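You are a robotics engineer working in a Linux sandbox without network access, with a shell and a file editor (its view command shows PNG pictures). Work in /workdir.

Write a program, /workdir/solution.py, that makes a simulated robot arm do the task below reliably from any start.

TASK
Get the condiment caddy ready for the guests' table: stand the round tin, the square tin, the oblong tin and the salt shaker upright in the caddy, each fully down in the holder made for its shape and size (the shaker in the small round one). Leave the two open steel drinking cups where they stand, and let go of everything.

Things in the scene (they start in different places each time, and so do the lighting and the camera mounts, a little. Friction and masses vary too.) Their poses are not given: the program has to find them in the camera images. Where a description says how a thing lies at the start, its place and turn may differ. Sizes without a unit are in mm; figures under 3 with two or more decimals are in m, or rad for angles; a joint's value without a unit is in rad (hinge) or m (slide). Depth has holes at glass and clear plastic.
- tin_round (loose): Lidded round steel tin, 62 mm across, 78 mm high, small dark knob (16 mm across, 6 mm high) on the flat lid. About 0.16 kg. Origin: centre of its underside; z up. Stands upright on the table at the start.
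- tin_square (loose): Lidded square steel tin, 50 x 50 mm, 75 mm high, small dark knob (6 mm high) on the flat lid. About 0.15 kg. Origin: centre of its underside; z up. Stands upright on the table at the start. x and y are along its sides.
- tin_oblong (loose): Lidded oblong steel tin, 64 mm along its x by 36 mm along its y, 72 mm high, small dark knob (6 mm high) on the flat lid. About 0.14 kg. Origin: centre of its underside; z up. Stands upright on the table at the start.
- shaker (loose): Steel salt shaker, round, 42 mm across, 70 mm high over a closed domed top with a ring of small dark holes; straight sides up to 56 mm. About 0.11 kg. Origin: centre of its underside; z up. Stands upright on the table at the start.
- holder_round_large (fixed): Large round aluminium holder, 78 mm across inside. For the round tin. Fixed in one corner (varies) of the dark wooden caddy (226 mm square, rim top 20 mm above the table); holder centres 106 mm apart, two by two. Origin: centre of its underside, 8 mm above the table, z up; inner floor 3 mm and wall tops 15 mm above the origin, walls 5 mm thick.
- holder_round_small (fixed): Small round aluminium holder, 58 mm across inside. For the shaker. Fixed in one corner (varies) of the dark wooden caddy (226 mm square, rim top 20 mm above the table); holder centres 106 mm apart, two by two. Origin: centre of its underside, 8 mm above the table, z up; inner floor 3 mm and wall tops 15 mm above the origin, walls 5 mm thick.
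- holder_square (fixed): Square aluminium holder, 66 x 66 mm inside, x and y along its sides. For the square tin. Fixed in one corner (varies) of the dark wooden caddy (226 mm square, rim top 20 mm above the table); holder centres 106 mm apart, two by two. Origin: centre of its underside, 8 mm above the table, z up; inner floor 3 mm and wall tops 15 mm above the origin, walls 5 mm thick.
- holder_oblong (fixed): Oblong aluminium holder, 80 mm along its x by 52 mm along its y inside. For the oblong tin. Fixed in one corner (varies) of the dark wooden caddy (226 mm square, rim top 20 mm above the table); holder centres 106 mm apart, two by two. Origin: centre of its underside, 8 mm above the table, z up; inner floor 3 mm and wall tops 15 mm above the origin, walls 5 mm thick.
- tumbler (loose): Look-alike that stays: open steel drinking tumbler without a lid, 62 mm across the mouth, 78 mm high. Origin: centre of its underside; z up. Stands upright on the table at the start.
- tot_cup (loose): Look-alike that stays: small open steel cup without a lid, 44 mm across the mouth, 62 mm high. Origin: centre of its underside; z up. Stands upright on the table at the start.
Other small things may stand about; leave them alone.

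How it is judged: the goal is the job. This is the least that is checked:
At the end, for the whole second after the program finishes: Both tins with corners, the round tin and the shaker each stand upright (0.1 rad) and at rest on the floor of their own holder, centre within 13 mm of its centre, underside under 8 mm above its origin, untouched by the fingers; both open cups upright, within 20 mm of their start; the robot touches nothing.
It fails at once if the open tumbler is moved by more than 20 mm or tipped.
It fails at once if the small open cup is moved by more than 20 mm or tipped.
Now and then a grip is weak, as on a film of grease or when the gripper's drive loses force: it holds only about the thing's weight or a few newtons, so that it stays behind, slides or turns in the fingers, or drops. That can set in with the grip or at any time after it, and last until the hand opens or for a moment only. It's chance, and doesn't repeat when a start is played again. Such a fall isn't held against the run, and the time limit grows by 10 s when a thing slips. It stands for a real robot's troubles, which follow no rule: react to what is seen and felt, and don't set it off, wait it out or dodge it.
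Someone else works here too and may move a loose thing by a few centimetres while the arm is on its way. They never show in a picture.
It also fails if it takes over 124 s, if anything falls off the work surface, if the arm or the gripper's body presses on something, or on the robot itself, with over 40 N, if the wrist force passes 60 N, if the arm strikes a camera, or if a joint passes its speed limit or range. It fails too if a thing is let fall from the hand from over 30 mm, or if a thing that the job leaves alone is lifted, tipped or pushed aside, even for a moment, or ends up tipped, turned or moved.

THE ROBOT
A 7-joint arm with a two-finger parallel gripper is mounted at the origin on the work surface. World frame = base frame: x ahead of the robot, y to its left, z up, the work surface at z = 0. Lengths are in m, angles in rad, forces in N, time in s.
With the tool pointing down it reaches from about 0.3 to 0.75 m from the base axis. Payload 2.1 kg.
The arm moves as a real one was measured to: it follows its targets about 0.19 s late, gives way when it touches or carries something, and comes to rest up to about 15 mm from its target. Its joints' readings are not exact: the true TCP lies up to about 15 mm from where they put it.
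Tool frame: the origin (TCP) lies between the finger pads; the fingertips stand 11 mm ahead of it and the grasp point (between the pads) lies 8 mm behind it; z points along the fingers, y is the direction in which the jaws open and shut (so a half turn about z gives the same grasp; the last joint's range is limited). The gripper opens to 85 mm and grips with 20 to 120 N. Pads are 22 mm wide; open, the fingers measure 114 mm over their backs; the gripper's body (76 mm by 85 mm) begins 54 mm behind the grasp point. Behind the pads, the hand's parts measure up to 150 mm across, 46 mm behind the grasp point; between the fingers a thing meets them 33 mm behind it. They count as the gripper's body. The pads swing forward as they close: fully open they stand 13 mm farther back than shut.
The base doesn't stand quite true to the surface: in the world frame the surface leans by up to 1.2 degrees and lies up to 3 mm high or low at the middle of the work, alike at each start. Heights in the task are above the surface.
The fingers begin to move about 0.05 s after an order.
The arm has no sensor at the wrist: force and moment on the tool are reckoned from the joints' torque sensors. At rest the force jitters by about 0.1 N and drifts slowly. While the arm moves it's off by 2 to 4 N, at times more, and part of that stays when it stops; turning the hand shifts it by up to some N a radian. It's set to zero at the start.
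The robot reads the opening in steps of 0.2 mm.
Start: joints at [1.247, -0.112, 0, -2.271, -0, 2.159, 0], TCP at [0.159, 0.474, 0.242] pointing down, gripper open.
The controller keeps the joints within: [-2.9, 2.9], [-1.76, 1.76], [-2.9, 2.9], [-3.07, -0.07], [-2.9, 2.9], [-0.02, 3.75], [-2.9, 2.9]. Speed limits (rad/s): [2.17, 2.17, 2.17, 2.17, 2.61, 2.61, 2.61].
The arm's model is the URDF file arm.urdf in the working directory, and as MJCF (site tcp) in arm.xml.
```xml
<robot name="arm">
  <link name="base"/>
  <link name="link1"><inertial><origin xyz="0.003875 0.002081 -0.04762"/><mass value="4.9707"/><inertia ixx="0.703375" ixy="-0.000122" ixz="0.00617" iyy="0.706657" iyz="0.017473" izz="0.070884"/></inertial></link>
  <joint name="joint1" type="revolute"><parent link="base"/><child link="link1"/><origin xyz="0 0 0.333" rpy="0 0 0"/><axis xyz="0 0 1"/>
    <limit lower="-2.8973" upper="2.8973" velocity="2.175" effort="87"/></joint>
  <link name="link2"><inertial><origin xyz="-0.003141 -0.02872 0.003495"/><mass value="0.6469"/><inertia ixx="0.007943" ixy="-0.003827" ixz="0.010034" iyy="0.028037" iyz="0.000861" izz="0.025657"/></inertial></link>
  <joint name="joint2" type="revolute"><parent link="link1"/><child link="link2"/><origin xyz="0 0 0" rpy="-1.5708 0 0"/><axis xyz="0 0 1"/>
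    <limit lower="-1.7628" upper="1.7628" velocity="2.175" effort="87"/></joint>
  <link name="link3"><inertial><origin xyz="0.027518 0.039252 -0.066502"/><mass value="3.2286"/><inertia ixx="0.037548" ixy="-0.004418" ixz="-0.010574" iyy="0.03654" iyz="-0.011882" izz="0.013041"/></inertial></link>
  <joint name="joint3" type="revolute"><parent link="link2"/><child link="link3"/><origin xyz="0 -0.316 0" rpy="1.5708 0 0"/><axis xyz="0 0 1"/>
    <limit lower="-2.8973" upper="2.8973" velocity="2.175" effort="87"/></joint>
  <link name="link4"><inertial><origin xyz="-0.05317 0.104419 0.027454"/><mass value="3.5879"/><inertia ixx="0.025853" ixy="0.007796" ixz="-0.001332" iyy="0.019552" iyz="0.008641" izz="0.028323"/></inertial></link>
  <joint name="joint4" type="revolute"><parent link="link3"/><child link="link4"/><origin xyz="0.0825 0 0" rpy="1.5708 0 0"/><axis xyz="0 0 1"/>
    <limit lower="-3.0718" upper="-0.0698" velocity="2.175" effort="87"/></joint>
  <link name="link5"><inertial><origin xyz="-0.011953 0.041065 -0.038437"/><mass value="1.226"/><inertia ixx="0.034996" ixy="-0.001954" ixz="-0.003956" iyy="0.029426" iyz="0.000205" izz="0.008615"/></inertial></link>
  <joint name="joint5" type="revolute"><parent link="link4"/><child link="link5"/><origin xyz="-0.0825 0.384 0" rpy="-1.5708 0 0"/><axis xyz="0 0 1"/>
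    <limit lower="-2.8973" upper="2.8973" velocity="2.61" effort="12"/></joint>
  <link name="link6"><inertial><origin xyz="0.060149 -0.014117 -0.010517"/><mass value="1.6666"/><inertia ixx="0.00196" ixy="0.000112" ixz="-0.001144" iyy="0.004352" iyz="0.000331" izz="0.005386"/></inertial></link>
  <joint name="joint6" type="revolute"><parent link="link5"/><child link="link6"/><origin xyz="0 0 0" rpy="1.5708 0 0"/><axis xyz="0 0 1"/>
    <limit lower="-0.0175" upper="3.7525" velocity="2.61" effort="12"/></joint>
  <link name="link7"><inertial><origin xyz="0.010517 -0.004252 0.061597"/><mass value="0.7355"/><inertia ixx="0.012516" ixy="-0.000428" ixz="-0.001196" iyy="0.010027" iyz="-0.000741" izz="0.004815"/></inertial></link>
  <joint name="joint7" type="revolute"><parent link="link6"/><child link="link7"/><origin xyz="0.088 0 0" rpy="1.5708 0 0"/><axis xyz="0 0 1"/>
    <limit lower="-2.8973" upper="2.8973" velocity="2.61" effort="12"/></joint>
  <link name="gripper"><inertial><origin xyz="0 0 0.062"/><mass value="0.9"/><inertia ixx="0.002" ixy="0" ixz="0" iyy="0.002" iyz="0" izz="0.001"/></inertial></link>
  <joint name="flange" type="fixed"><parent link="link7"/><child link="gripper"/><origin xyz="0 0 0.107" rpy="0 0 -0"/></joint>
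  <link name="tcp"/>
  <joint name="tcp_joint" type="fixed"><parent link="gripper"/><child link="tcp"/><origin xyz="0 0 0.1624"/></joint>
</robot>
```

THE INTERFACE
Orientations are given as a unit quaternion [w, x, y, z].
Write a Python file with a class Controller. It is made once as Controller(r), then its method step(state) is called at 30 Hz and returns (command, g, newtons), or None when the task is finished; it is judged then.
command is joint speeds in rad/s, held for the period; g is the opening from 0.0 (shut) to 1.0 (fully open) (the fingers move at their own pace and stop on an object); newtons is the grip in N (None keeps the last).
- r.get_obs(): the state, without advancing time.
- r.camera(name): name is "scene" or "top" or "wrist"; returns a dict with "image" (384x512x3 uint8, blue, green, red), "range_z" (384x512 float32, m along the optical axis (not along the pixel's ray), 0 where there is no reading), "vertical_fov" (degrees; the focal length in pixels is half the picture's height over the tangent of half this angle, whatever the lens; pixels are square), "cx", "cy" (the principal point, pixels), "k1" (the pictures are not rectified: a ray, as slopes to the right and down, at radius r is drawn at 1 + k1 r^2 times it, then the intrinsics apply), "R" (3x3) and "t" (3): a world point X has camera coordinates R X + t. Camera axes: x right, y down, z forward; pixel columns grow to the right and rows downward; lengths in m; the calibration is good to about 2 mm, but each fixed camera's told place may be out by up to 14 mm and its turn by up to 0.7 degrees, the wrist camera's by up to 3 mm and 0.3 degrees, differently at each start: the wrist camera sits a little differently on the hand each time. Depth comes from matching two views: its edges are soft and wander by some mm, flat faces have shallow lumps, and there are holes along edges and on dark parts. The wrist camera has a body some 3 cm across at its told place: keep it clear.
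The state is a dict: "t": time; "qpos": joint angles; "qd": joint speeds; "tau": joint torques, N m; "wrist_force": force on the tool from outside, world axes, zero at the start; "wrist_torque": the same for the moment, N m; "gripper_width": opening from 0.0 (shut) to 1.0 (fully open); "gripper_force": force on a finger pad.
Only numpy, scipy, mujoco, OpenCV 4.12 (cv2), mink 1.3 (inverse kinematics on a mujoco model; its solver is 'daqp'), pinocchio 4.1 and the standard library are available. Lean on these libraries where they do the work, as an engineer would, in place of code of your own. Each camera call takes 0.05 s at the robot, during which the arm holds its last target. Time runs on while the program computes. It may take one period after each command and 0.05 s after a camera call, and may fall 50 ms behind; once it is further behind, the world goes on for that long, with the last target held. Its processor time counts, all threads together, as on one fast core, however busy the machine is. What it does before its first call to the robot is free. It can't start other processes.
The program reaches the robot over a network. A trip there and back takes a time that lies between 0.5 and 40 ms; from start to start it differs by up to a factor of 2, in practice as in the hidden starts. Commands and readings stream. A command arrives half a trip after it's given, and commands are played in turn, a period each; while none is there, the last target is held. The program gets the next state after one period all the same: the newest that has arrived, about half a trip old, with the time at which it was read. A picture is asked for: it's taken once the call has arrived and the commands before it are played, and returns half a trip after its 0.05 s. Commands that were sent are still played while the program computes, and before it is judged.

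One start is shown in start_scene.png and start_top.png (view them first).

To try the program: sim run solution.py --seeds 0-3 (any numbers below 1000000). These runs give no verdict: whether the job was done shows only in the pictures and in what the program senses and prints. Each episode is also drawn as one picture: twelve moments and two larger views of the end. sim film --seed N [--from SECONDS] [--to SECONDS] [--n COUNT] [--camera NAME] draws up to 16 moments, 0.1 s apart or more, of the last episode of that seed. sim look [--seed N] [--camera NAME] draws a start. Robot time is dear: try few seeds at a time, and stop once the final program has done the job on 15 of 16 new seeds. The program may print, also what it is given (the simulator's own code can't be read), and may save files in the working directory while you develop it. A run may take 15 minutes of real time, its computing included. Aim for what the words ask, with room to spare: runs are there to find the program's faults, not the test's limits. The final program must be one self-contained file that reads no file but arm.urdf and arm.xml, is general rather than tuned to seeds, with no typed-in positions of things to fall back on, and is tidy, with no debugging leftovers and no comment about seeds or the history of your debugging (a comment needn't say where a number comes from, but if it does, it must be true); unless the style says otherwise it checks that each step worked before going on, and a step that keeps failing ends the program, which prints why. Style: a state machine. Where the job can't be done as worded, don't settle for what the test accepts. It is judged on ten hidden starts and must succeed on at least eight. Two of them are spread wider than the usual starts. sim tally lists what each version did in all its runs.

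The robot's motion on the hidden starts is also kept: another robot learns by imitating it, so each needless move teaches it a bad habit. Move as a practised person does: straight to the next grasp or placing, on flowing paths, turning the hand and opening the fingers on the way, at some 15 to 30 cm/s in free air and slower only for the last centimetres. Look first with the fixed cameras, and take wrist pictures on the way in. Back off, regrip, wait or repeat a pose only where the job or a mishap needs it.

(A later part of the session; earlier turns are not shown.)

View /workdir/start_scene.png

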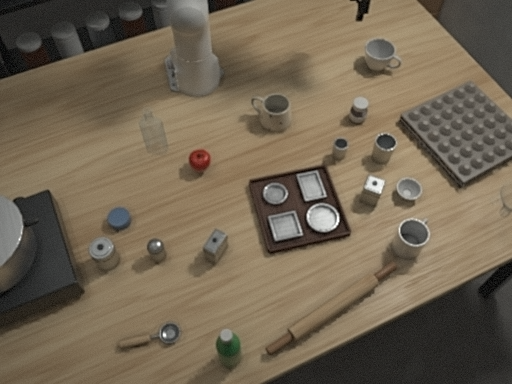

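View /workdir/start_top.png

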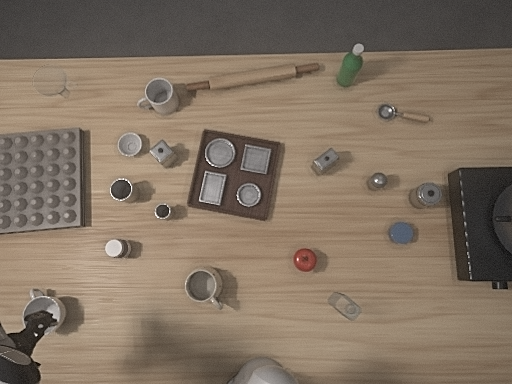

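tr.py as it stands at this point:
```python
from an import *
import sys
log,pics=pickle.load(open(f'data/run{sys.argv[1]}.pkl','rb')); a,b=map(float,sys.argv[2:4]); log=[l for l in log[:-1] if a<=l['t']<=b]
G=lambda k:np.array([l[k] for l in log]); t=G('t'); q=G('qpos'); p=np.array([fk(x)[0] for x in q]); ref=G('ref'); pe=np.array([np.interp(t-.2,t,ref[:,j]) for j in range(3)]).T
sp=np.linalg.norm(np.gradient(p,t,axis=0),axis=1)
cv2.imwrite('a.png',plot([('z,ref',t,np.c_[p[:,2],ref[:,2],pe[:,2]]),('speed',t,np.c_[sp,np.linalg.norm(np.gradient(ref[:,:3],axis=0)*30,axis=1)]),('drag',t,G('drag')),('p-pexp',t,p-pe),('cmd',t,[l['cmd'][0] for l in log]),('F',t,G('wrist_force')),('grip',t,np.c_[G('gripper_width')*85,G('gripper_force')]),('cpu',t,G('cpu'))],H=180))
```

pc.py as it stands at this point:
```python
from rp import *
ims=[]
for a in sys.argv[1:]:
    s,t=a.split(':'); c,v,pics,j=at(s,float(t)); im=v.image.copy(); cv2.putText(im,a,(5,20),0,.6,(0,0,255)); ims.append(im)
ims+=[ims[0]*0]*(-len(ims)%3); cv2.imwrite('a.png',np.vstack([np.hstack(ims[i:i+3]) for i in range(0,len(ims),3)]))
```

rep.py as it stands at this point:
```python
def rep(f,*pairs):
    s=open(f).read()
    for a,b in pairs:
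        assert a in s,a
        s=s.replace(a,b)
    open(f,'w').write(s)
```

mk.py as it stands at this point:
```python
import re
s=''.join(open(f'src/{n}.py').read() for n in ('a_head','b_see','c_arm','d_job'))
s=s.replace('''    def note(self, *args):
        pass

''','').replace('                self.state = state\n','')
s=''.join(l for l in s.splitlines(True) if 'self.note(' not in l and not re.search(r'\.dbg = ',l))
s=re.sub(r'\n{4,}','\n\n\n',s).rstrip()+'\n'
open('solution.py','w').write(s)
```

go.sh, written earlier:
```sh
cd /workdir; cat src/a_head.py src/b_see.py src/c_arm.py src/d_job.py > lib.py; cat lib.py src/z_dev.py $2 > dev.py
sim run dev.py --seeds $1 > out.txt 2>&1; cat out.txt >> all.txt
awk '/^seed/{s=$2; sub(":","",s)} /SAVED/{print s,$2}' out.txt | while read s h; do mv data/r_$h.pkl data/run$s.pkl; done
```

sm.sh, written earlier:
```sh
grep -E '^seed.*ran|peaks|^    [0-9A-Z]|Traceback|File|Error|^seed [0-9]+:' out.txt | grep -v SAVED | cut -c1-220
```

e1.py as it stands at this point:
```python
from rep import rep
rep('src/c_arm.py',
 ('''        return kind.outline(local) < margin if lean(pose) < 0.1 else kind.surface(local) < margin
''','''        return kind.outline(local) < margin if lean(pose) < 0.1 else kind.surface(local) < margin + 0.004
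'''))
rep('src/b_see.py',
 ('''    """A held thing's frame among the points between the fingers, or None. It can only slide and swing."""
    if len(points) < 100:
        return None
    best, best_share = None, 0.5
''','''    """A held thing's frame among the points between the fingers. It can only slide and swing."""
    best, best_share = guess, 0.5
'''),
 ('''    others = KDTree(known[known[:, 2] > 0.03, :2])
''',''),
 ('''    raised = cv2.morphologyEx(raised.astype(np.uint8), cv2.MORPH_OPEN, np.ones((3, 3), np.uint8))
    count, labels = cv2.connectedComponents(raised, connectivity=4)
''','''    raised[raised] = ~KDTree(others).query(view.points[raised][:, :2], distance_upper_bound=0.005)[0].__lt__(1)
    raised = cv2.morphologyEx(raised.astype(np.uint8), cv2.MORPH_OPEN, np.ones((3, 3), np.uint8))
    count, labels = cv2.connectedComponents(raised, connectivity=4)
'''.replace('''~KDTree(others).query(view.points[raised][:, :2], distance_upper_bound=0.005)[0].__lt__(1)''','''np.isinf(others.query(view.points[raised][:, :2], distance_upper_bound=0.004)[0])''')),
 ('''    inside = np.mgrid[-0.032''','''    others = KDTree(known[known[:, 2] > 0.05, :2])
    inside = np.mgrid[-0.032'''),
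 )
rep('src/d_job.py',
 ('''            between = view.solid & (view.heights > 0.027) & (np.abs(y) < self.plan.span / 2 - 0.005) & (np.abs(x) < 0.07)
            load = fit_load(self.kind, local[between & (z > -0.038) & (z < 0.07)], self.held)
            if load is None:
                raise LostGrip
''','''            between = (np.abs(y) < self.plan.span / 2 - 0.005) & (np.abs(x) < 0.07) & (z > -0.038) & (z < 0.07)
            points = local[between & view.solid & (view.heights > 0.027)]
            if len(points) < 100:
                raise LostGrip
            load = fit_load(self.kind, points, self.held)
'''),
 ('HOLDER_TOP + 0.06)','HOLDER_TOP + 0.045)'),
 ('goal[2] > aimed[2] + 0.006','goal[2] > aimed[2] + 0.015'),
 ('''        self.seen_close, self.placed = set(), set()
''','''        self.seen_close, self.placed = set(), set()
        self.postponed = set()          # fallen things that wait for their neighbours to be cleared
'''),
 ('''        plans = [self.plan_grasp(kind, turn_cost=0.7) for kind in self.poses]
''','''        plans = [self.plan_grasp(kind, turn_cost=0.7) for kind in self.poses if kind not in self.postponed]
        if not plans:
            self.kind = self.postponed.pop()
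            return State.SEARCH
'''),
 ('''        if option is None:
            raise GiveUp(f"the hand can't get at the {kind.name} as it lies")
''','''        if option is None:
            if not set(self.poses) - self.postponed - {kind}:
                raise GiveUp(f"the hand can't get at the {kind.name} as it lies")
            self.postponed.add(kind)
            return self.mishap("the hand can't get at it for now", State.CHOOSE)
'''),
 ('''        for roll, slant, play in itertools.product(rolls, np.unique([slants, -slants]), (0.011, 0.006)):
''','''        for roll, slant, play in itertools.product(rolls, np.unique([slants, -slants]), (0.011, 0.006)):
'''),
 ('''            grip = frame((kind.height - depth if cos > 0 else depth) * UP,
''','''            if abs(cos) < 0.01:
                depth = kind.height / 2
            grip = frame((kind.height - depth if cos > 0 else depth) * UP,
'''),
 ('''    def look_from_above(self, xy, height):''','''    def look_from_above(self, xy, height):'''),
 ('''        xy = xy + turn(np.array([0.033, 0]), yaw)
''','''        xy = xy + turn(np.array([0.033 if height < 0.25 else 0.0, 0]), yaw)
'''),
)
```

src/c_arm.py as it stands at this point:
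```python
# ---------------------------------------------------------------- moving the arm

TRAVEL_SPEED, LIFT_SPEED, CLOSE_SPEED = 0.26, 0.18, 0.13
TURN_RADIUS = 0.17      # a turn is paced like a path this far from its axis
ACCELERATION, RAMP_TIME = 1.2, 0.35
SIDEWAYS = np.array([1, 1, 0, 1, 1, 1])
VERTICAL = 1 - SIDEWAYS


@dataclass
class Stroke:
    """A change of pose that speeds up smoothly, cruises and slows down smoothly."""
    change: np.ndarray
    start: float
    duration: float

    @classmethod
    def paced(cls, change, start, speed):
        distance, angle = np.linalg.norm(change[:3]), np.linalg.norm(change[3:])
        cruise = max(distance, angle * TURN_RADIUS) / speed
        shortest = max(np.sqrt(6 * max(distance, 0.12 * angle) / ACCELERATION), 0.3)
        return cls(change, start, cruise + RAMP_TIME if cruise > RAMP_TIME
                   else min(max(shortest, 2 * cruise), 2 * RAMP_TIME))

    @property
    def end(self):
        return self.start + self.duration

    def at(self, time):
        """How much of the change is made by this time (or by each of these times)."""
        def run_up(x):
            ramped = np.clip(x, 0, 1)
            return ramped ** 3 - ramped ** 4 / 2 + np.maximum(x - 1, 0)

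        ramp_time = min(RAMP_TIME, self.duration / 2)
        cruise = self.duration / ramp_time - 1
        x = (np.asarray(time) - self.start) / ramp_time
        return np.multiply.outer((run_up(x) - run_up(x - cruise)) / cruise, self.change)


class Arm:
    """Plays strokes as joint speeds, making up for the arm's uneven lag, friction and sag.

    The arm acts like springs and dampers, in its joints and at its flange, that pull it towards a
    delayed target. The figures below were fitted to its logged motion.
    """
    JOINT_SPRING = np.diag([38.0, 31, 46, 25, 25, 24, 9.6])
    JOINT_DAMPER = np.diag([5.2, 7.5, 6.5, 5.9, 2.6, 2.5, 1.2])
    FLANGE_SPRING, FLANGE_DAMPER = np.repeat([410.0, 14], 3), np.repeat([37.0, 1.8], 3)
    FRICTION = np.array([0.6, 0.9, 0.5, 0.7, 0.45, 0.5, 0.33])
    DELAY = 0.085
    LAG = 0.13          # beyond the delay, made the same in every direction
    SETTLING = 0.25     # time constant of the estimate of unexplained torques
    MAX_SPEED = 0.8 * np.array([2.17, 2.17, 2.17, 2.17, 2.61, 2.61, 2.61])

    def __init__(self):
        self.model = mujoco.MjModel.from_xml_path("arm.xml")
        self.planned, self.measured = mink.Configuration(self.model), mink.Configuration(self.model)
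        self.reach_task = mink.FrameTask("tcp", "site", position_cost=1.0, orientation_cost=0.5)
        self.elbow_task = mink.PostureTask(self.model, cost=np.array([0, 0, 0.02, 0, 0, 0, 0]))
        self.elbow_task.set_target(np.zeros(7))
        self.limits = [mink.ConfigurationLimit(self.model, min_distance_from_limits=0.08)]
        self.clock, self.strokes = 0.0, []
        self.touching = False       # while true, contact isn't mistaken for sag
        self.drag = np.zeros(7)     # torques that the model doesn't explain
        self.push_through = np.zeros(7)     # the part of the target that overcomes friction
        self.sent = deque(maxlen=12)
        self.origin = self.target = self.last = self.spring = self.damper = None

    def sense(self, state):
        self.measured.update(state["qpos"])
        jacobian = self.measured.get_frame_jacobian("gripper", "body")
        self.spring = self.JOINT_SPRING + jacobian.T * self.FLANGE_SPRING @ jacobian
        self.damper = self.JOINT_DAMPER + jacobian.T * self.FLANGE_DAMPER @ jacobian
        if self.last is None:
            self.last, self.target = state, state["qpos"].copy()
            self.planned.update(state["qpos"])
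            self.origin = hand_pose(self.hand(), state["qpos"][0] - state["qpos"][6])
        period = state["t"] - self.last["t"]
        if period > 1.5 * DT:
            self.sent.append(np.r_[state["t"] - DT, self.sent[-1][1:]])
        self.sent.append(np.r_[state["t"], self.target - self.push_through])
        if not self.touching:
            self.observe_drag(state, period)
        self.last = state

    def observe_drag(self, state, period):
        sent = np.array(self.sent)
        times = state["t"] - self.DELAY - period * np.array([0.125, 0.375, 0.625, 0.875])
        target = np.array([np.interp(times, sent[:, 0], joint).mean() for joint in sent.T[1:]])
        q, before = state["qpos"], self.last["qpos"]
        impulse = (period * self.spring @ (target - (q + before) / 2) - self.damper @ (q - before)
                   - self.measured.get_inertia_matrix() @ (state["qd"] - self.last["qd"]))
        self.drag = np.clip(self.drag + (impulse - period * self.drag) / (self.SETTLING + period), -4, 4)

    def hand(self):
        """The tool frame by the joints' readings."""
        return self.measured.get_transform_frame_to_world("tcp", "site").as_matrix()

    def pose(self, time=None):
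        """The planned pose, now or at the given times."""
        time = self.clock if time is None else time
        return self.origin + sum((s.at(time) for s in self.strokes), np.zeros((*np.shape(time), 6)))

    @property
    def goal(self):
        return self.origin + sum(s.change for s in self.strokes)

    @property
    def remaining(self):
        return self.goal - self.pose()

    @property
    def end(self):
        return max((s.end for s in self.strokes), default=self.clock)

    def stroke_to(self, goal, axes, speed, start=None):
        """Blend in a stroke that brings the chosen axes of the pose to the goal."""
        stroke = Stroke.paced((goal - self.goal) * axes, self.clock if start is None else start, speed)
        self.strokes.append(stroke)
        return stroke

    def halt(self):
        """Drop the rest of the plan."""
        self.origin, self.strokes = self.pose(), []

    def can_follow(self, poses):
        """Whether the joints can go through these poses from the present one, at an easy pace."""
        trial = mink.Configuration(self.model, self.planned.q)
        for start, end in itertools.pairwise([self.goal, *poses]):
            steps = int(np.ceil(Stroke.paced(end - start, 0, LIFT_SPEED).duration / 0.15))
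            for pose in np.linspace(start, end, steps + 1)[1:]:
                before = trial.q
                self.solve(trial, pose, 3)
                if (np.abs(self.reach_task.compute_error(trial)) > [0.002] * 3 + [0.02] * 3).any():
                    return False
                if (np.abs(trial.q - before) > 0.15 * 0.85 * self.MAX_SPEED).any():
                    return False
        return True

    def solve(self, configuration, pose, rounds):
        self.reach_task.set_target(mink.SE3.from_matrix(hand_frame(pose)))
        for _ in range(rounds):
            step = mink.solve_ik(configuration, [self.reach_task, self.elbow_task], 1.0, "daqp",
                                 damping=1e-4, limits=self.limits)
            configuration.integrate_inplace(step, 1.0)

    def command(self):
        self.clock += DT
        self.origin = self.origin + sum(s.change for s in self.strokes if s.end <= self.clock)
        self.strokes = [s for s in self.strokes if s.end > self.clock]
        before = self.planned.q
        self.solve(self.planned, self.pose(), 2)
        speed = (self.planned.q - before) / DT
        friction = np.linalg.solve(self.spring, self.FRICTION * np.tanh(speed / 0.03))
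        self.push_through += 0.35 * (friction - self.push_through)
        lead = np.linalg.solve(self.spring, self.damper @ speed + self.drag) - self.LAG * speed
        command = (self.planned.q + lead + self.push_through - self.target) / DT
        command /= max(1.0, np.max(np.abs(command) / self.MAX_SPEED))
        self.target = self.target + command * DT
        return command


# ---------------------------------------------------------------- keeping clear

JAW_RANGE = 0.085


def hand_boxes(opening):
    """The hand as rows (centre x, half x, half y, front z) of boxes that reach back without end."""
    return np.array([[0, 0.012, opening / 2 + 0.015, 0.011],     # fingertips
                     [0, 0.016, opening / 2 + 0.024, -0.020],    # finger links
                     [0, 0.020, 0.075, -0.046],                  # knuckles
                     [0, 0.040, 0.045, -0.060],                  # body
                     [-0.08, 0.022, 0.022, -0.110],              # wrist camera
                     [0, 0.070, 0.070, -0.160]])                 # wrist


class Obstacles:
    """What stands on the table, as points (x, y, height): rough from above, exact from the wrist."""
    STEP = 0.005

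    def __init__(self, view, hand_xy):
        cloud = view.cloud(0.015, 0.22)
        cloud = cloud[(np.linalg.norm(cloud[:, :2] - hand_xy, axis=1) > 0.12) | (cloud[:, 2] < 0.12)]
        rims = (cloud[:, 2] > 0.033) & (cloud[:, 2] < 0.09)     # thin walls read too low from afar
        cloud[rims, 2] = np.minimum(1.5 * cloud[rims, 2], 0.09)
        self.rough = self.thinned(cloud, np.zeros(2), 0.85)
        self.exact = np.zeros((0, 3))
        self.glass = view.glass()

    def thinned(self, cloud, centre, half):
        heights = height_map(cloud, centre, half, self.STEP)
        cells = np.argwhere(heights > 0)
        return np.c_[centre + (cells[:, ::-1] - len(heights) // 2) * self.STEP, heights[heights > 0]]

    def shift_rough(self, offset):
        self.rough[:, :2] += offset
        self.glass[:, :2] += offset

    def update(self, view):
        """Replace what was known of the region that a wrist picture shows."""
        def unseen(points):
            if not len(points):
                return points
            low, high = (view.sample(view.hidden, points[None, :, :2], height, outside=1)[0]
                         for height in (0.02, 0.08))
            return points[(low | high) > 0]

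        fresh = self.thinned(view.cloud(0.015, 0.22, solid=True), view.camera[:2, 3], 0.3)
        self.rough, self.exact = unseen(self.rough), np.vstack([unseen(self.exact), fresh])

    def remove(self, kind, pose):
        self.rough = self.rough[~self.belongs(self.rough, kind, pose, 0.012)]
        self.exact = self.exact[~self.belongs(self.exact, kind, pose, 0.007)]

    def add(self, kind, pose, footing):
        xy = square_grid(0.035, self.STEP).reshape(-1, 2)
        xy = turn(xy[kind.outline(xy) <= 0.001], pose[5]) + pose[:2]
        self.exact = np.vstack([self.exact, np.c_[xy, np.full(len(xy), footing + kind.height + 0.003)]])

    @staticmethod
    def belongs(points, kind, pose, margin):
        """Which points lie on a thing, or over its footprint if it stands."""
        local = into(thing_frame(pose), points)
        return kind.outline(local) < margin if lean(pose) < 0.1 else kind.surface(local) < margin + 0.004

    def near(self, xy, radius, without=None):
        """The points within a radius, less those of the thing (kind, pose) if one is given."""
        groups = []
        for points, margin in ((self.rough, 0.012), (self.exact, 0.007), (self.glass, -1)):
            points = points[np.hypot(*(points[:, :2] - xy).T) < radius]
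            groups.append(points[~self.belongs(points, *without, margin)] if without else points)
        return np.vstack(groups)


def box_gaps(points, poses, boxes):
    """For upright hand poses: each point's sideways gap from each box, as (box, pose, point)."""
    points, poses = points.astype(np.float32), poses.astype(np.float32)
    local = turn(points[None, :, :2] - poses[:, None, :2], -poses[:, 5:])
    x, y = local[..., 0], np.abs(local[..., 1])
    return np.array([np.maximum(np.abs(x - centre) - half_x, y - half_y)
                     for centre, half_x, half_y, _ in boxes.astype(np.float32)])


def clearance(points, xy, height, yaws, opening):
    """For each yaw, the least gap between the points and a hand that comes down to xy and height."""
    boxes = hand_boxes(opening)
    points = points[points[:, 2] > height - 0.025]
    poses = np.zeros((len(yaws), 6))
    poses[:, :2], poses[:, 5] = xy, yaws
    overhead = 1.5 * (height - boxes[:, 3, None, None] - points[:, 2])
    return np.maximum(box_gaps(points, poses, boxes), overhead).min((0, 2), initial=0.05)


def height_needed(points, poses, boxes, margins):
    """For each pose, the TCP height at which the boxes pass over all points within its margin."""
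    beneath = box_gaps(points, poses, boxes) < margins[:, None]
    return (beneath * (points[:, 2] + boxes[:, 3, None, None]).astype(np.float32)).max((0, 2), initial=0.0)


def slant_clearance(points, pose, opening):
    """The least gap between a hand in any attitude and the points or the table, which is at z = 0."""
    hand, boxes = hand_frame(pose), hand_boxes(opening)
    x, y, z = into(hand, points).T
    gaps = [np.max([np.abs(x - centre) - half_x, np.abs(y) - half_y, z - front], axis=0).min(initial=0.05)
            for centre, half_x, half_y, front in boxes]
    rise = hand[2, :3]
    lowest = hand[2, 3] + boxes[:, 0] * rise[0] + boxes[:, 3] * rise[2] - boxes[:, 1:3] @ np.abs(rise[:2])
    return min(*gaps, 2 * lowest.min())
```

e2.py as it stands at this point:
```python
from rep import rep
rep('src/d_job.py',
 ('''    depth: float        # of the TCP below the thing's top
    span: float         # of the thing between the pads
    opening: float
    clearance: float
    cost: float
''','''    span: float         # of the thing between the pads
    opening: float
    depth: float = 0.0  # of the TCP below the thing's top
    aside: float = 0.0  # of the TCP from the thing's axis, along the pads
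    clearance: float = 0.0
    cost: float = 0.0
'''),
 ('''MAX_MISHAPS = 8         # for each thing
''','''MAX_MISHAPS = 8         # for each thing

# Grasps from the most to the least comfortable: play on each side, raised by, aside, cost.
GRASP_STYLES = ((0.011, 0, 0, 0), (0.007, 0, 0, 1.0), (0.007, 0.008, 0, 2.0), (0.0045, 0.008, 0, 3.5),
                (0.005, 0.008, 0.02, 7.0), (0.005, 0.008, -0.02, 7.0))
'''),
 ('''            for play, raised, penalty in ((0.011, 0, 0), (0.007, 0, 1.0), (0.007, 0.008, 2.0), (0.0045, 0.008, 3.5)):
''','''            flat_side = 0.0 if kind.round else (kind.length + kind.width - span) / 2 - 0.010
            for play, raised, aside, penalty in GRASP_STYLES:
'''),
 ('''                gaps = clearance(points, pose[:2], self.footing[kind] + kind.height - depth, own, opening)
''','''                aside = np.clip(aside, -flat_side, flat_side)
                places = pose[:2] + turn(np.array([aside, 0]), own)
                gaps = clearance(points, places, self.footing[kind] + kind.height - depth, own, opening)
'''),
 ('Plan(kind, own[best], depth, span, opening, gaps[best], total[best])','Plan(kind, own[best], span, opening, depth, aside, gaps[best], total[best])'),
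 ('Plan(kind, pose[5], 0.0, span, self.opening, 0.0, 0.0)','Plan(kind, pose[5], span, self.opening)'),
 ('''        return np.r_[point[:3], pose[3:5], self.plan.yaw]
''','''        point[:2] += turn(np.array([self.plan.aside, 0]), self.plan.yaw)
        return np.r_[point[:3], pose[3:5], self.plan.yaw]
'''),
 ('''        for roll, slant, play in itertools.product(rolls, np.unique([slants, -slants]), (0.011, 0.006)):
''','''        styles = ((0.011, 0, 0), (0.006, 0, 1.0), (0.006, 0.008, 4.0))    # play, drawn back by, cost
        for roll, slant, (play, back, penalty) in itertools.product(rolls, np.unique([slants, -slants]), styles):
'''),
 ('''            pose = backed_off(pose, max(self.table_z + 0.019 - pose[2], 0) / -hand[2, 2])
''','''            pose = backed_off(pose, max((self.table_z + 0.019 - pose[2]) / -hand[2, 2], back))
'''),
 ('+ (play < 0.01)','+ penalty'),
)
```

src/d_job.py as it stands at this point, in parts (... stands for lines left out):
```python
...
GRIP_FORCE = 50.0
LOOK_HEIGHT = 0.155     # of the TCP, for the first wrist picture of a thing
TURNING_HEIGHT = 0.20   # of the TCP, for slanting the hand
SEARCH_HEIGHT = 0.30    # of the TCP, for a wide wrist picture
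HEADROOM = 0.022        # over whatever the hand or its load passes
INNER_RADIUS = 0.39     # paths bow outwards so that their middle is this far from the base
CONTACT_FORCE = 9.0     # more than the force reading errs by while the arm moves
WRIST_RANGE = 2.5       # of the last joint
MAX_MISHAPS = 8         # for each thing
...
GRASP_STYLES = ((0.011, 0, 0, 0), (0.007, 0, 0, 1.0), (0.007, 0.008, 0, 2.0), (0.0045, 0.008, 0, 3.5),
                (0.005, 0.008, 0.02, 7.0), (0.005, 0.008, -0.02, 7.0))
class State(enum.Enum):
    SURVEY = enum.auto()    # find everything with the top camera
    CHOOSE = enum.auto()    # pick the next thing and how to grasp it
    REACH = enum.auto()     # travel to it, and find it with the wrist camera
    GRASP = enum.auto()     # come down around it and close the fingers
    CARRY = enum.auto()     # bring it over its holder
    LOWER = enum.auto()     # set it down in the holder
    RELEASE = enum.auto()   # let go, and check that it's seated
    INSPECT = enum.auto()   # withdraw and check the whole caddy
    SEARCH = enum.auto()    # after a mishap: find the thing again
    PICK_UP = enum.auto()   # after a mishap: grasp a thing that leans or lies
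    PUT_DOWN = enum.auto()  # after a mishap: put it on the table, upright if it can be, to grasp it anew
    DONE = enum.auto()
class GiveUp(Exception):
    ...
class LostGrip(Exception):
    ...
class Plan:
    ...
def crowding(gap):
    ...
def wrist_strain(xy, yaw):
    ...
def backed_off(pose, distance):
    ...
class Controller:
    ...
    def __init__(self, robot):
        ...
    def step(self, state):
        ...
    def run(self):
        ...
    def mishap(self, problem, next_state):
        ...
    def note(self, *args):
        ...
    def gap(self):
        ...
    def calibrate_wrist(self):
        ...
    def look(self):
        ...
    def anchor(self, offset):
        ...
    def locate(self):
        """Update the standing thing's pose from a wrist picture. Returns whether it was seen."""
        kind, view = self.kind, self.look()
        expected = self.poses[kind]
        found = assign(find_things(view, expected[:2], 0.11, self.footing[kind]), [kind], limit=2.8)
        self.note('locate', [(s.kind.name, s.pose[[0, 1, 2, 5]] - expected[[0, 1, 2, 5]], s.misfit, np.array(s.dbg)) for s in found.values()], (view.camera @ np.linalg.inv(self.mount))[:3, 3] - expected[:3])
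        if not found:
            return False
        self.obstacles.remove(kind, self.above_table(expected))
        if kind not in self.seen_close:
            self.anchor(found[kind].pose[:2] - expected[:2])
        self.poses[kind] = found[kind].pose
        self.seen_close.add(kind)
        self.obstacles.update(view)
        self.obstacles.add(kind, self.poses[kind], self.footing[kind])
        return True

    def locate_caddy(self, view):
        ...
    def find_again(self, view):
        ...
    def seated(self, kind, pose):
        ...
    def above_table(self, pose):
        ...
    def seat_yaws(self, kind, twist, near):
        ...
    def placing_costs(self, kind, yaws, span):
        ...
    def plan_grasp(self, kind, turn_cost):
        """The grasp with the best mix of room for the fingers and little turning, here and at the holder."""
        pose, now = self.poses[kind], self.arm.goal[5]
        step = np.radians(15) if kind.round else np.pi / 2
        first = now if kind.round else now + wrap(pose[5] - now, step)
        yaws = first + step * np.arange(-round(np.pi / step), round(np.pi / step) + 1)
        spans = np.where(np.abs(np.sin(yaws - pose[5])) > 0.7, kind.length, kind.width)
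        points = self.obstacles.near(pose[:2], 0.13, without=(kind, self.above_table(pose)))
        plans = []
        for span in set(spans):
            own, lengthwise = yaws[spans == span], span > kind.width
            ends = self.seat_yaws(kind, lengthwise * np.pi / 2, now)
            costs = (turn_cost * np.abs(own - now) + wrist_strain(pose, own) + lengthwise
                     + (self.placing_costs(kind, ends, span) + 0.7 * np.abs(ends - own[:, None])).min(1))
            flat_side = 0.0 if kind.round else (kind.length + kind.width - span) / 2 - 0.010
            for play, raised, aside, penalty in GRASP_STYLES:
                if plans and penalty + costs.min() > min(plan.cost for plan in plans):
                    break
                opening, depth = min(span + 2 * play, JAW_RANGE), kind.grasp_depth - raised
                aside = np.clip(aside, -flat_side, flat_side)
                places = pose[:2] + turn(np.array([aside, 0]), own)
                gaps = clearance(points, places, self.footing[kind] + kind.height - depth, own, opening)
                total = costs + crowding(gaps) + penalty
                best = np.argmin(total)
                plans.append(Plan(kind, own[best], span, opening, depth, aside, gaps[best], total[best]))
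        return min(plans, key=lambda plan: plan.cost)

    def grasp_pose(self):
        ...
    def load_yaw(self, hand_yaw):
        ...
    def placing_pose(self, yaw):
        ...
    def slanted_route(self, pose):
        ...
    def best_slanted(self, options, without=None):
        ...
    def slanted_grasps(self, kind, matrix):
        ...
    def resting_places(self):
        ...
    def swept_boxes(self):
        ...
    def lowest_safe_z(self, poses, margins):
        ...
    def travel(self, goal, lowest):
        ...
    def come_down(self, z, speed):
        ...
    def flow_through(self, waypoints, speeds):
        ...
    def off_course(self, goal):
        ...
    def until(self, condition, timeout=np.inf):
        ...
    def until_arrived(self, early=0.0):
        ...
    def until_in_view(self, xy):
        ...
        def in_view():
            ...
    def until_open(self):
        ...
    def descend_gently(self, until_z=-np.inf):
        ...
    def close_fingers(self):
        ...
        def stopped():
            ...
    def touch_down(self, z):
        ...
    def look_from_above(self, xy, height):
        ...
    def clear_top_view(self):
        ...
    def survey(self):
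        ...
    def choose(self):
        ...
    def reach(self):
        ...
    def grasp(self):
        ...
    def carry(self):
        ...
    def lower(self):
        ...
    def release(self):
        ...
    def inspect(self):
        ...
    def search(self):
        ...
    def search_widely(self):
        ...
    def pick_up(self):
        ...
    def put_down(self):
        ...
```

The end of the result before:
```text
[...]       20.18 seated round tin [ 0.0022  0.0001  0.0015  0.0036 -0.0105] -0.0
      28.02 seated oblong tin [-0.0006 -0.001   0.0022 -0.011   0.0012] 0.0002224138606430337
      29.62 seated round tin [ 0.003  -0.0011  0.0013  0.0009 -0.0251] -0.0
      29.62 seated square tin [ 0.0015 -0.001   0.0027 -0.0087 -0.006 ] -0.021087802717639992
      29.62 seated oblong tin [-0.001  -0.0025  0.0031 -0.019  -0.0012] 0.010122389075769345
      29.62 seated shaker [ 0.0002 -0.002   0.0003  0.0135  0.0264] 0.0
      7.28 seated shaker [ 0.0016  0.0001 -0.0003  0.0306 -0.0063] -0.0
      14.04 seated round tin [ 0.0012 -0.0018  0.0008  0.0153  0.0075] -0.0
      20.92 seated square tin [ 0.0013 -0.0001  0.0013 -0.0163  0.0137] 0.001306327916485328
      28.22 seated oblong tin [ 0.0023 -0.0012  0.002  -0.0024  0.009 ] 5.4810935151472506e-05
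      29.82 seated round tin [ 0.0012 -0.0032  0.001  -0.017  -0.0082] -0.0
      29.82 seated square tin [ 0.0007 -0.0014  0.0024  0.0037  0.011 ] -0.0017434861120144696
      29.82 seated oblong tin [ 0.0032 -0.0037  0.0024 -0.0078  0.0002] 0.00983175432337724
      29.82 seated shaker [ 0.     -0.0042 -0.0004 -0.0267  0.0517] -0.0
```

```bash
cd /workdir; python3 tr.py 23 0 31; python3 - <<'EOF'
import pickle,numpy as np
for s in (23,24):
    log,_=pickle.load(open(f'/workdir/data/run{s}.pkl','rb'))
    qd=np.array([l['qd'] for l in log])/[2.17,2.17,2.17,2.17,2.61,2.61,2.61]; i,j=np.unravel_index(abs(qd).argmax(),qd.shape); print(s,log[i]['t'],log[i]['state'],j,qd[i,j])
EOF
ls -t pics | head -3
```

View /workdir/a.png

```text
23 25.5 LOWER 6 -0.7259706032630949
24 15.25 REACH 6 0.6539388484173488
film_80_25.png
film_80_24.png
film_80_23.png
```

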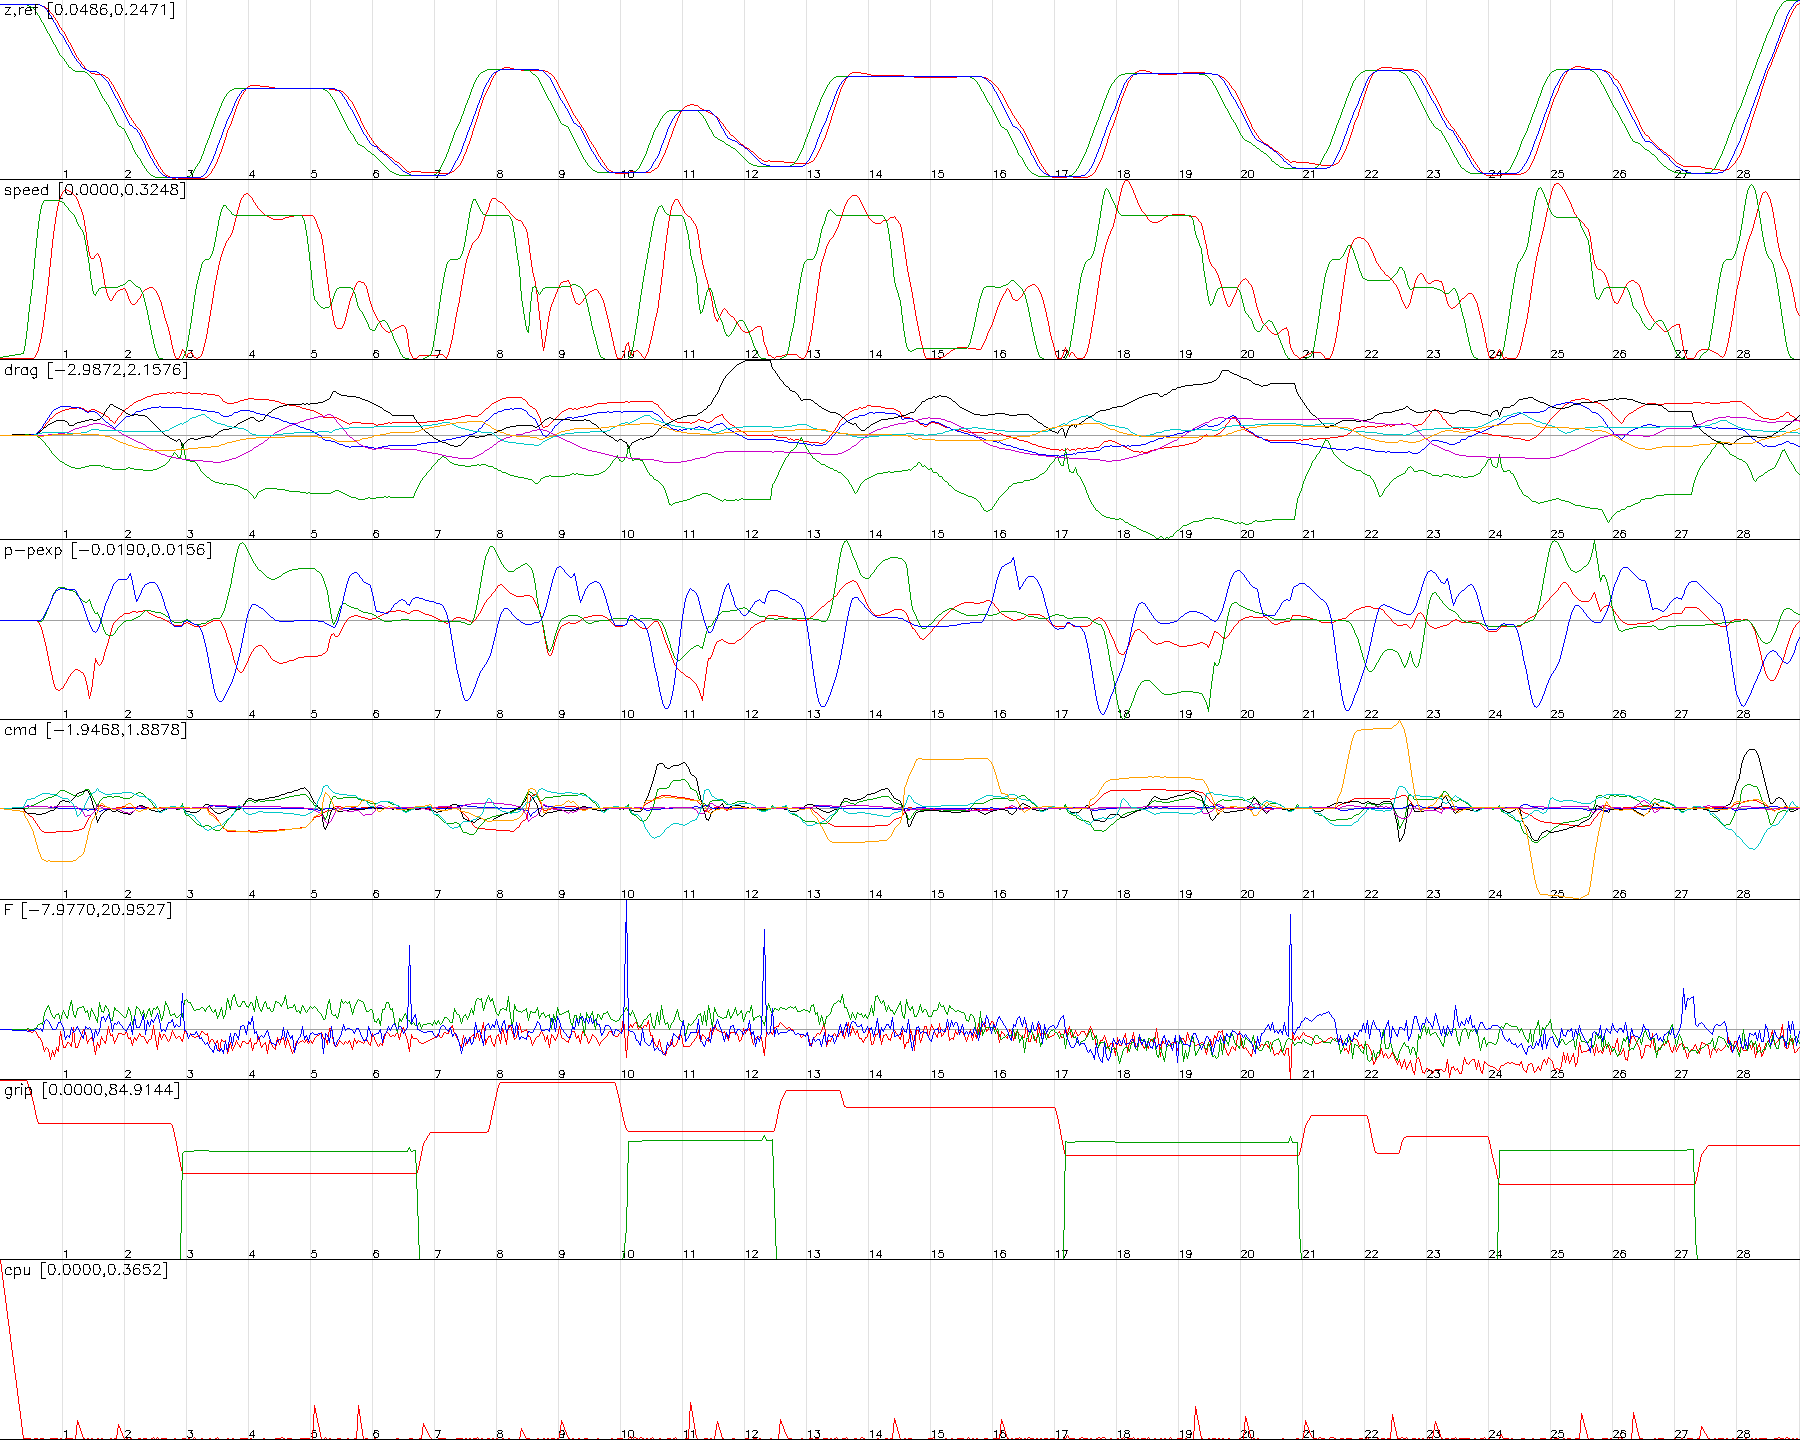

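```bash
cd /workdir; grep -E "^seed| aim " out.txt | cut -c1-90; awk '/^seed 23/,/^seed 24/' out.txt | grep -E "choose|locate" | cut -c1-330; python3 pc.py 23:14.5 23:22.5 23:8.5
```

View /workdir/a.png

```text
seed 20: ran (32.91 s, 0.08 s of it while the program computed)
      1.74 aim [0.0698 0.072  0.028  0.05  ]
      8.51 aim [0.     0.084  0.028  0.0461]
      15.07 aim [0.    0.064 0.032 0.05 ]
      21.18 aim [-0.0349  0.085   0.028   0.0385]
      24.67 aim [-0.0349  0.085   0.028   0.0196]
seed 21: ran (31.81 s, 0.22 s of it while the program computed)
      1.86 aim [-0.5236  0.084   0.028   0.0057]
      8.09 aim [0.0349 0.072  0.028  0.05  ]
      14.96 aim [0.     0.064  0.032  0.0299]
      22.98 aim [0.0698 0.085  0.028  0.0184]
seed 22: ran (32.51 s, 0.24 s of it while the program computed)
      1.57 aim [0.0349 0.072  0.028  0.0171]
      9.34 aim [0.     0.084  0.028  0.0135]
      16.92 aim [0.     0.058  0.028  0.0309]
      24.02 aim [0.     0.064  0.032  0.0393]
seed 23: ran (30.52 s, 0.36 s of it while the program computed)
      1.25 aim [0.     0.064  0.032  0.0173]
      8.40 aim [0.     0.084  0.028  0.0236]
      14.42 aim [-1.5359  0.072   0.028   0.0147]
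      22.44 aim [0.     0.058  0.028  0.0406]
seed 24: ran (31.0 s, 0.15 s of it while the program computed)
      1.74 aim [-0.2618  0.064   0.032   0.018 ]
      9.05 aim [0.0349 0.072  0.028  0.05  ]
      15.32 aim [0.     0.084  0.028  0.0208]
      22.85 aim [-0.0349  0.085   0.028   0.0197]
seed 25: ran (31.19 s, 0.28 s of it while the program computed)
      1.64 aim [0.    0.064 0.032 0.015]
      9.07 aim [0.     0.084  0.028  0.0383]
      16.18 aim [0.1047 0.072  0.028  0.0123]
      23.05 aim [0.0349 0.058  0.028  0.0205]
seed 20 drawn, picture: /workdir/pics/film_80_20.png
seed 21 drawn, picture: /workdir/pics/film_80_21.png
seed 22 drawn, picture: /workdir/pics/film_80_22.png
seed 23 drawn, picture: /workdir/pics/film_80_23.png
seed 24 drawn, picture: /workdir/pics/film_80_24.png
seed 25 drawn, picture: /workdir/pics/film_80_25.png
      0.00 choose [('round tin', array([1.247 , 0.084 , 0.05  , 0.4361])), ('square tin', array([1.885 , 0.072 , 0.0189, 1.6116])), ('oblong tin', array([-0.0698,  0.085 ,  0.0118,  3.9195])), ('shaker', array([1.7706, 0.064 , 0.0086, 2.5354]))] shaker
      1.25 locate [('shaker', array([0.0074, 0.0136, 0.0089, 0.    ]), 0.32939076, array([ 0.3407, 80.4766, -0.1903]))] [-0.0855  0.0358  0.1785]
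      1.91 locate [('shaker', array([-0.0029, -0.0037, -0.0016,  0.    ]), 0.2632248, array([ 0.3606, 65.3838,  0.0904]))] [-0.0003 -0.0018  0.1275]
      6.83 choose [('round tin', array([1.5085, 0.084 , 0.05  , 0.7755])), ('square tin', array([1.885 , 0.072 , 0.0189, 1.2161])), ('oblong tin', array([-0.0698,  0.085 ,  0.0088,  5.2739]))] round tin
      8.40 locate [('round tin', array([0.016 , 0.0131, 0.008 , 0.    ]), 1.1058288, array([  0.5584, 194.4105,   1.2603], dtype=float32))] [0.024  0.0557 0.1711]
      9.06 locate [('round tin', array([-0.001 ,  0.0015, -0.0007,  0.    ]), 0.9400138, array([  0.4049, 157.4291,   1.2255], dtype=float32))] [-0.0014  0.0009  0.139 ]
      12.58 choose [('square tin', array([1.885 , 0.072 , 0.0189, 1.3887])), ('oblong tin', array([-0.0698,  0.078 , -0.0056, 16.9689]))] square tin
      14.42 locate [('square tin', array([-0.0207, -0.0187,  0.0108,  0.0349]), 0.7672978, array([  0.6456, 191.8029,   0.0204], dtype=float32))] [0.0154 0.0622 0.1674]
      16.14 locate [('square tin', array([-0.0024,  0.0013, -0.0018, -0.0349]), 0.7994338, array([  0.5866, 198.782 ,   0.1444], dtype=float32))] [0.0031 0.0039 0.1361]
      21.04 choose [('oblong tin', array([-1.6406,  0.05  ,  0.0103,  5.6175]))] oblong tin
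      22.44 locate [('oblong tin', array([-0.0044,  0.0035,  0.007 ,  0.    ]), 1.3129741, array([  0.3555, 325.7464,  -0.2199], dtype=float32))] [ 0.0051 -0.0625  0.1705]
      23.13 locate [('oblong tin', array([ 0.0023,  0.0022,  0.0021, -0.0349]), 0.9120853, array([  0.5004, 224.5731,  -0.2584], dtype=float32))] [-0.0024  0.0059  0.131 ]
```

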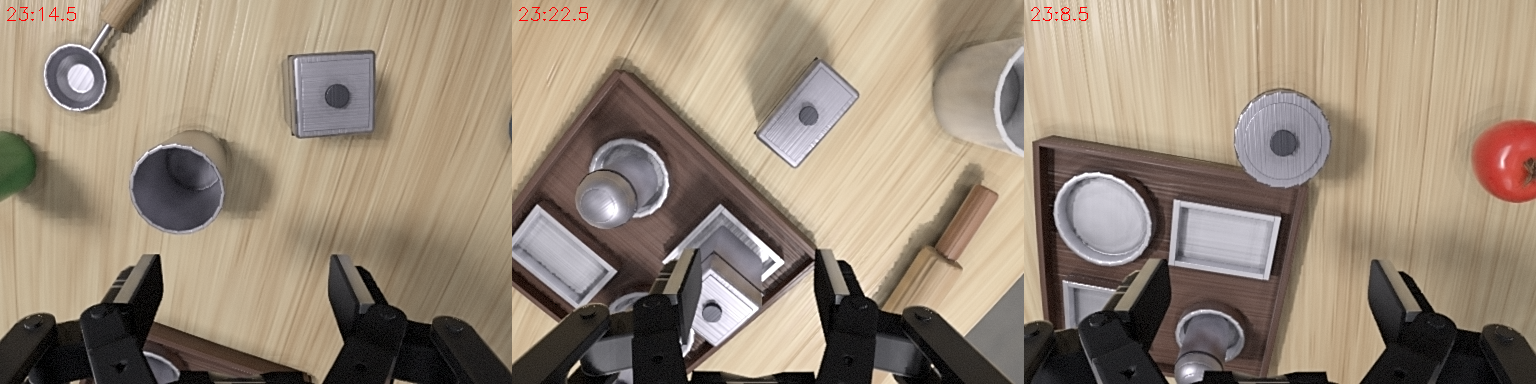

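```bash
cd /workdir; awk '/^seed.*ran/{print $1,$2} /upsets/{print} / choose /{c=1} / locate /&&c{print; c=0}' out.txt | cut -c1-200 | sed 's/, array(\[ *[0-9.]*,  *[0-9.]*,.*//; s/peaks.*upsets//'
```

```text
seed 20:
  : ['tin_round was moved 26 mm at 5.2 s']
      1.74 locate [('square tin'
      8.51 locate [('round tin', array([-0.0214,  0.0178,  0.0017,  0.    ]), 1.055533
      15.07 locate [('shaker', array([ 0.0213, -0.0149,  0.0053,  0.    ]), 0.2921367
      21.18 locate [('oblong tin', array([-0.0029, -0.0003,  0.0034, -0.0349]), 0.71444213
seed 21:
      1.86 locate [('round tin', array([-0.0047, -0.0107, -0.0073,  0.    ]), 2.0853465
      8.09 locate [('square tin', array([-0.0039, -0.0023, -0.0093,  0.0349]), 0.8164819, array([  0.6014, 197.997 ,  -0.3443], dtype=float32))] [-0.014  -0.0382  0.1419]
      14.96 locate [('shaker', array([ 0.0008, -0.006 , -0.0031,  0.    ]), 0.35171464
      22.98 locate [('oblong tin', array([-0.0035,  0.0009, -0.0029,  0.0698]), 1.0467312, array([  0.457 , 246.8794,  -0.5353], dtype=float32))] [0.0159 0.0619 0.1585]
seed 22:
      1.57 locate [('square tin'
      9.34 locate [('round tin', array([-0.0043, -0.0055,  0.0061,  0.    ]), 1.0609715
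      16.92 locate [('oblong tin'
      24.02 locate [('shaker', array([-0.0005,  0.0046,  0.0029,  0.    ]), 0.34449697, array([ 0.428 , 71.9997, -0.5229]))] [ 0.003  -0.0439  0.1576]
seed 23:
  : ['tin_round was moved 27 mm at 5.2 s']
      1.25 locate [('shaker'
      8.40 locate [('round tin', array([0.016 , 0.0131, 0.008 , 0.    ]), 1.1058288
      14.42 locate [('square tin', array([-0.0207, -0.0187,  0.0108,  0.0349]), 0.7672978
      22.44 locate [('oblong tin', array([-0.0044,  0.0035,  0.007 ,  0.    ]), 1.3129741
seed 24:
  : ['tin_round was moved 35 mm at 1.8 s']
      1.74 locate [('shaker', array([ 0.0226, -0.014 ,  0.0073,  0.    ]), 0.30389667
      9.05 locate [('square tin', array([-0.0087, -0.0029,  0.0073,  0.0349]), 0.9780828
      15.32 locate [('round tin', array([-0.0277, -0.0109,  0.003 ,  0.    ]), 1.3873545
      22.85 locate [('oblong tin'
seed 25:
      1.64 locate [('shaker', array([0.0216, 0.006 , 0.0234, 0.    ]), 0.36188695
      9.07 locate [('round tin', array([-0.0101, -0.0005,  0.0216,  0.    ]), 0.8996014
      16.18 locate [('square tin', array([-0.0032,  0.0028,  0.017 ,  0.1047]), 1.1247644
      23.05 locate [('oblong tin'
```

```bash
cd /workdir; cat > e5.py <<'EOF'
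from rep import rep
rep('src/c_arm.py',
 ('''        self.exact = self.exact[~self.belongs(self.exact, kind, pose, 0.007)]
''','''        self.exact = self.exact[~self.belongs(self.exact, kind, pose, 0.012)]
'''),
 ('''    def near(self, xy, radius, without=None):
        """The points within a radius, less those of the thing (kind, pose) if one is given."""
        groups = []
        for points, margin in ((self.rough, 0.012), (self.exact, 0.007), (self.glass, -1)):
''','''    def near(self, xy, radius, without=None, doubt=0.0):
        """The points within a radius, less those of a thing (kind, pose) whose place is off by doubt."""
        groups = []
        for points, margin in ((self.rough, 0.012), (self.exact, 0.007 + doubt), (self.glass, -1)):
'''))
rep('src/d_job.py',
 ('''        points = self.obstacles.near(pose[:2], 0.13, without=(kind, self.above_table(pose)))
''','''        points = self.obstacles.near(pose[:2], 0.13, without=(kind, self.above_table(pose)),
                                     doubt=0.0 if kind in self.seen_close else 0.009)
'''),
 ('''        if kind not in self.seen_close:
            self.anchor(found[kind].pose[:2] - expected[:2])
''','''        # Once the caddy has fixed the map, a large offset means that the thing itself was moved.
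        offset = found[kind].pose[:2] - expected[:2]
        if kind not in self.seen_close and (self.caddy.rough or np.linalg.norm(offset) < 0.012):
            self.anchor(offset)
'''))
EOF
python3 e5.py; python3 mk.py; bash go.sh 23,26-28; bash sm.sh;  grep -E "^seed.*ran| aim " out.txt | cut -c1-90
```

```text
seed 23: ran (29.33 s, 0.2 s of it while the program computed)
  peaks (forces smoothed over 0.04 s; joint_speed as a share of its limit): {'wrist_N': 11.14, 'joint_speed': 0.48}; upsets: ['tin_round was moved 27 mm at 5.1 s']
    All four things stand in their holders.
seed 26: ran (27.75 s, 0.24 s of it while the program computed)
  peaks (forces smoothed over 0.04 s; joint_speed as a share of its limit): {'wrist_N': 12.09, 'joint_speed': 0.43}
    All four things stand in their holders.
seed 27: ran (29.75 s, 0.16 s of it while the program computed)
  peaks (forces smoothed over 0.04 s; joint_speed as a share of its limit): {'wrist_N': 15.35, 'joint_speed': 0.61}; upsets: ['tin_round was moved 32 mm at 4.8 s']
    All four things stand in their holders.
seed 28: ran (30.37 s, 0.12 s of it while the program computed)
  peaks (forces smoothed over 0.04 s; joint_speed as a share of its limit): {'wrist_N': 10.35, 'joint_speed': 0.68}
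    All four things stand in their holders.
seed 23: ran (29.33 s, 0.2 s of it while the program computed)
      1.15 aim [0.     0.064  0.032  0.0173]
      8.23 aim [0.     0.084  0.028  0.0282]
      14.28 aim [0.     0.072  0.028  0.0188]
      21.34 aim [0.     0.058  0.028  0.0339]
seed 26: ran (27.75 s, 0.24 s of it while the program computed)
      1.33 aim [0.     0.084  0.028  0.0194]
      8.11 aim [0.0349 0.072  0.028  0.05  ]
      14.53 aim [0.0349 0.058  0.028  0.0186]
      20.17 aim [0.    0.064 0.032 0.05 ]
seed 27: ran (29.75 s, 0.16 s of it while the program computed)
      0.97 aim [0.1047 0.072  0.028  0.048 ]
      7.84 aim [0.     0.084  0.028  0.0215]
      14.28 aim [0.0698 0.085  0.028  0.0268]
      21.80 aim [0.     0.064  0.032  0.0105]
seed 28: ran (30.37 s, 0.12 s of it while the program computed)
      1.60 aim [0.     0.064  0.032  0.0168]
      8.12 aim [0.0349 0.072  0.028  0.0476]
      14.74 aim [0.    0.084 0.028 0.05 ]
      22.37 aim [0.    0.058 0.028 0.05 ]
```

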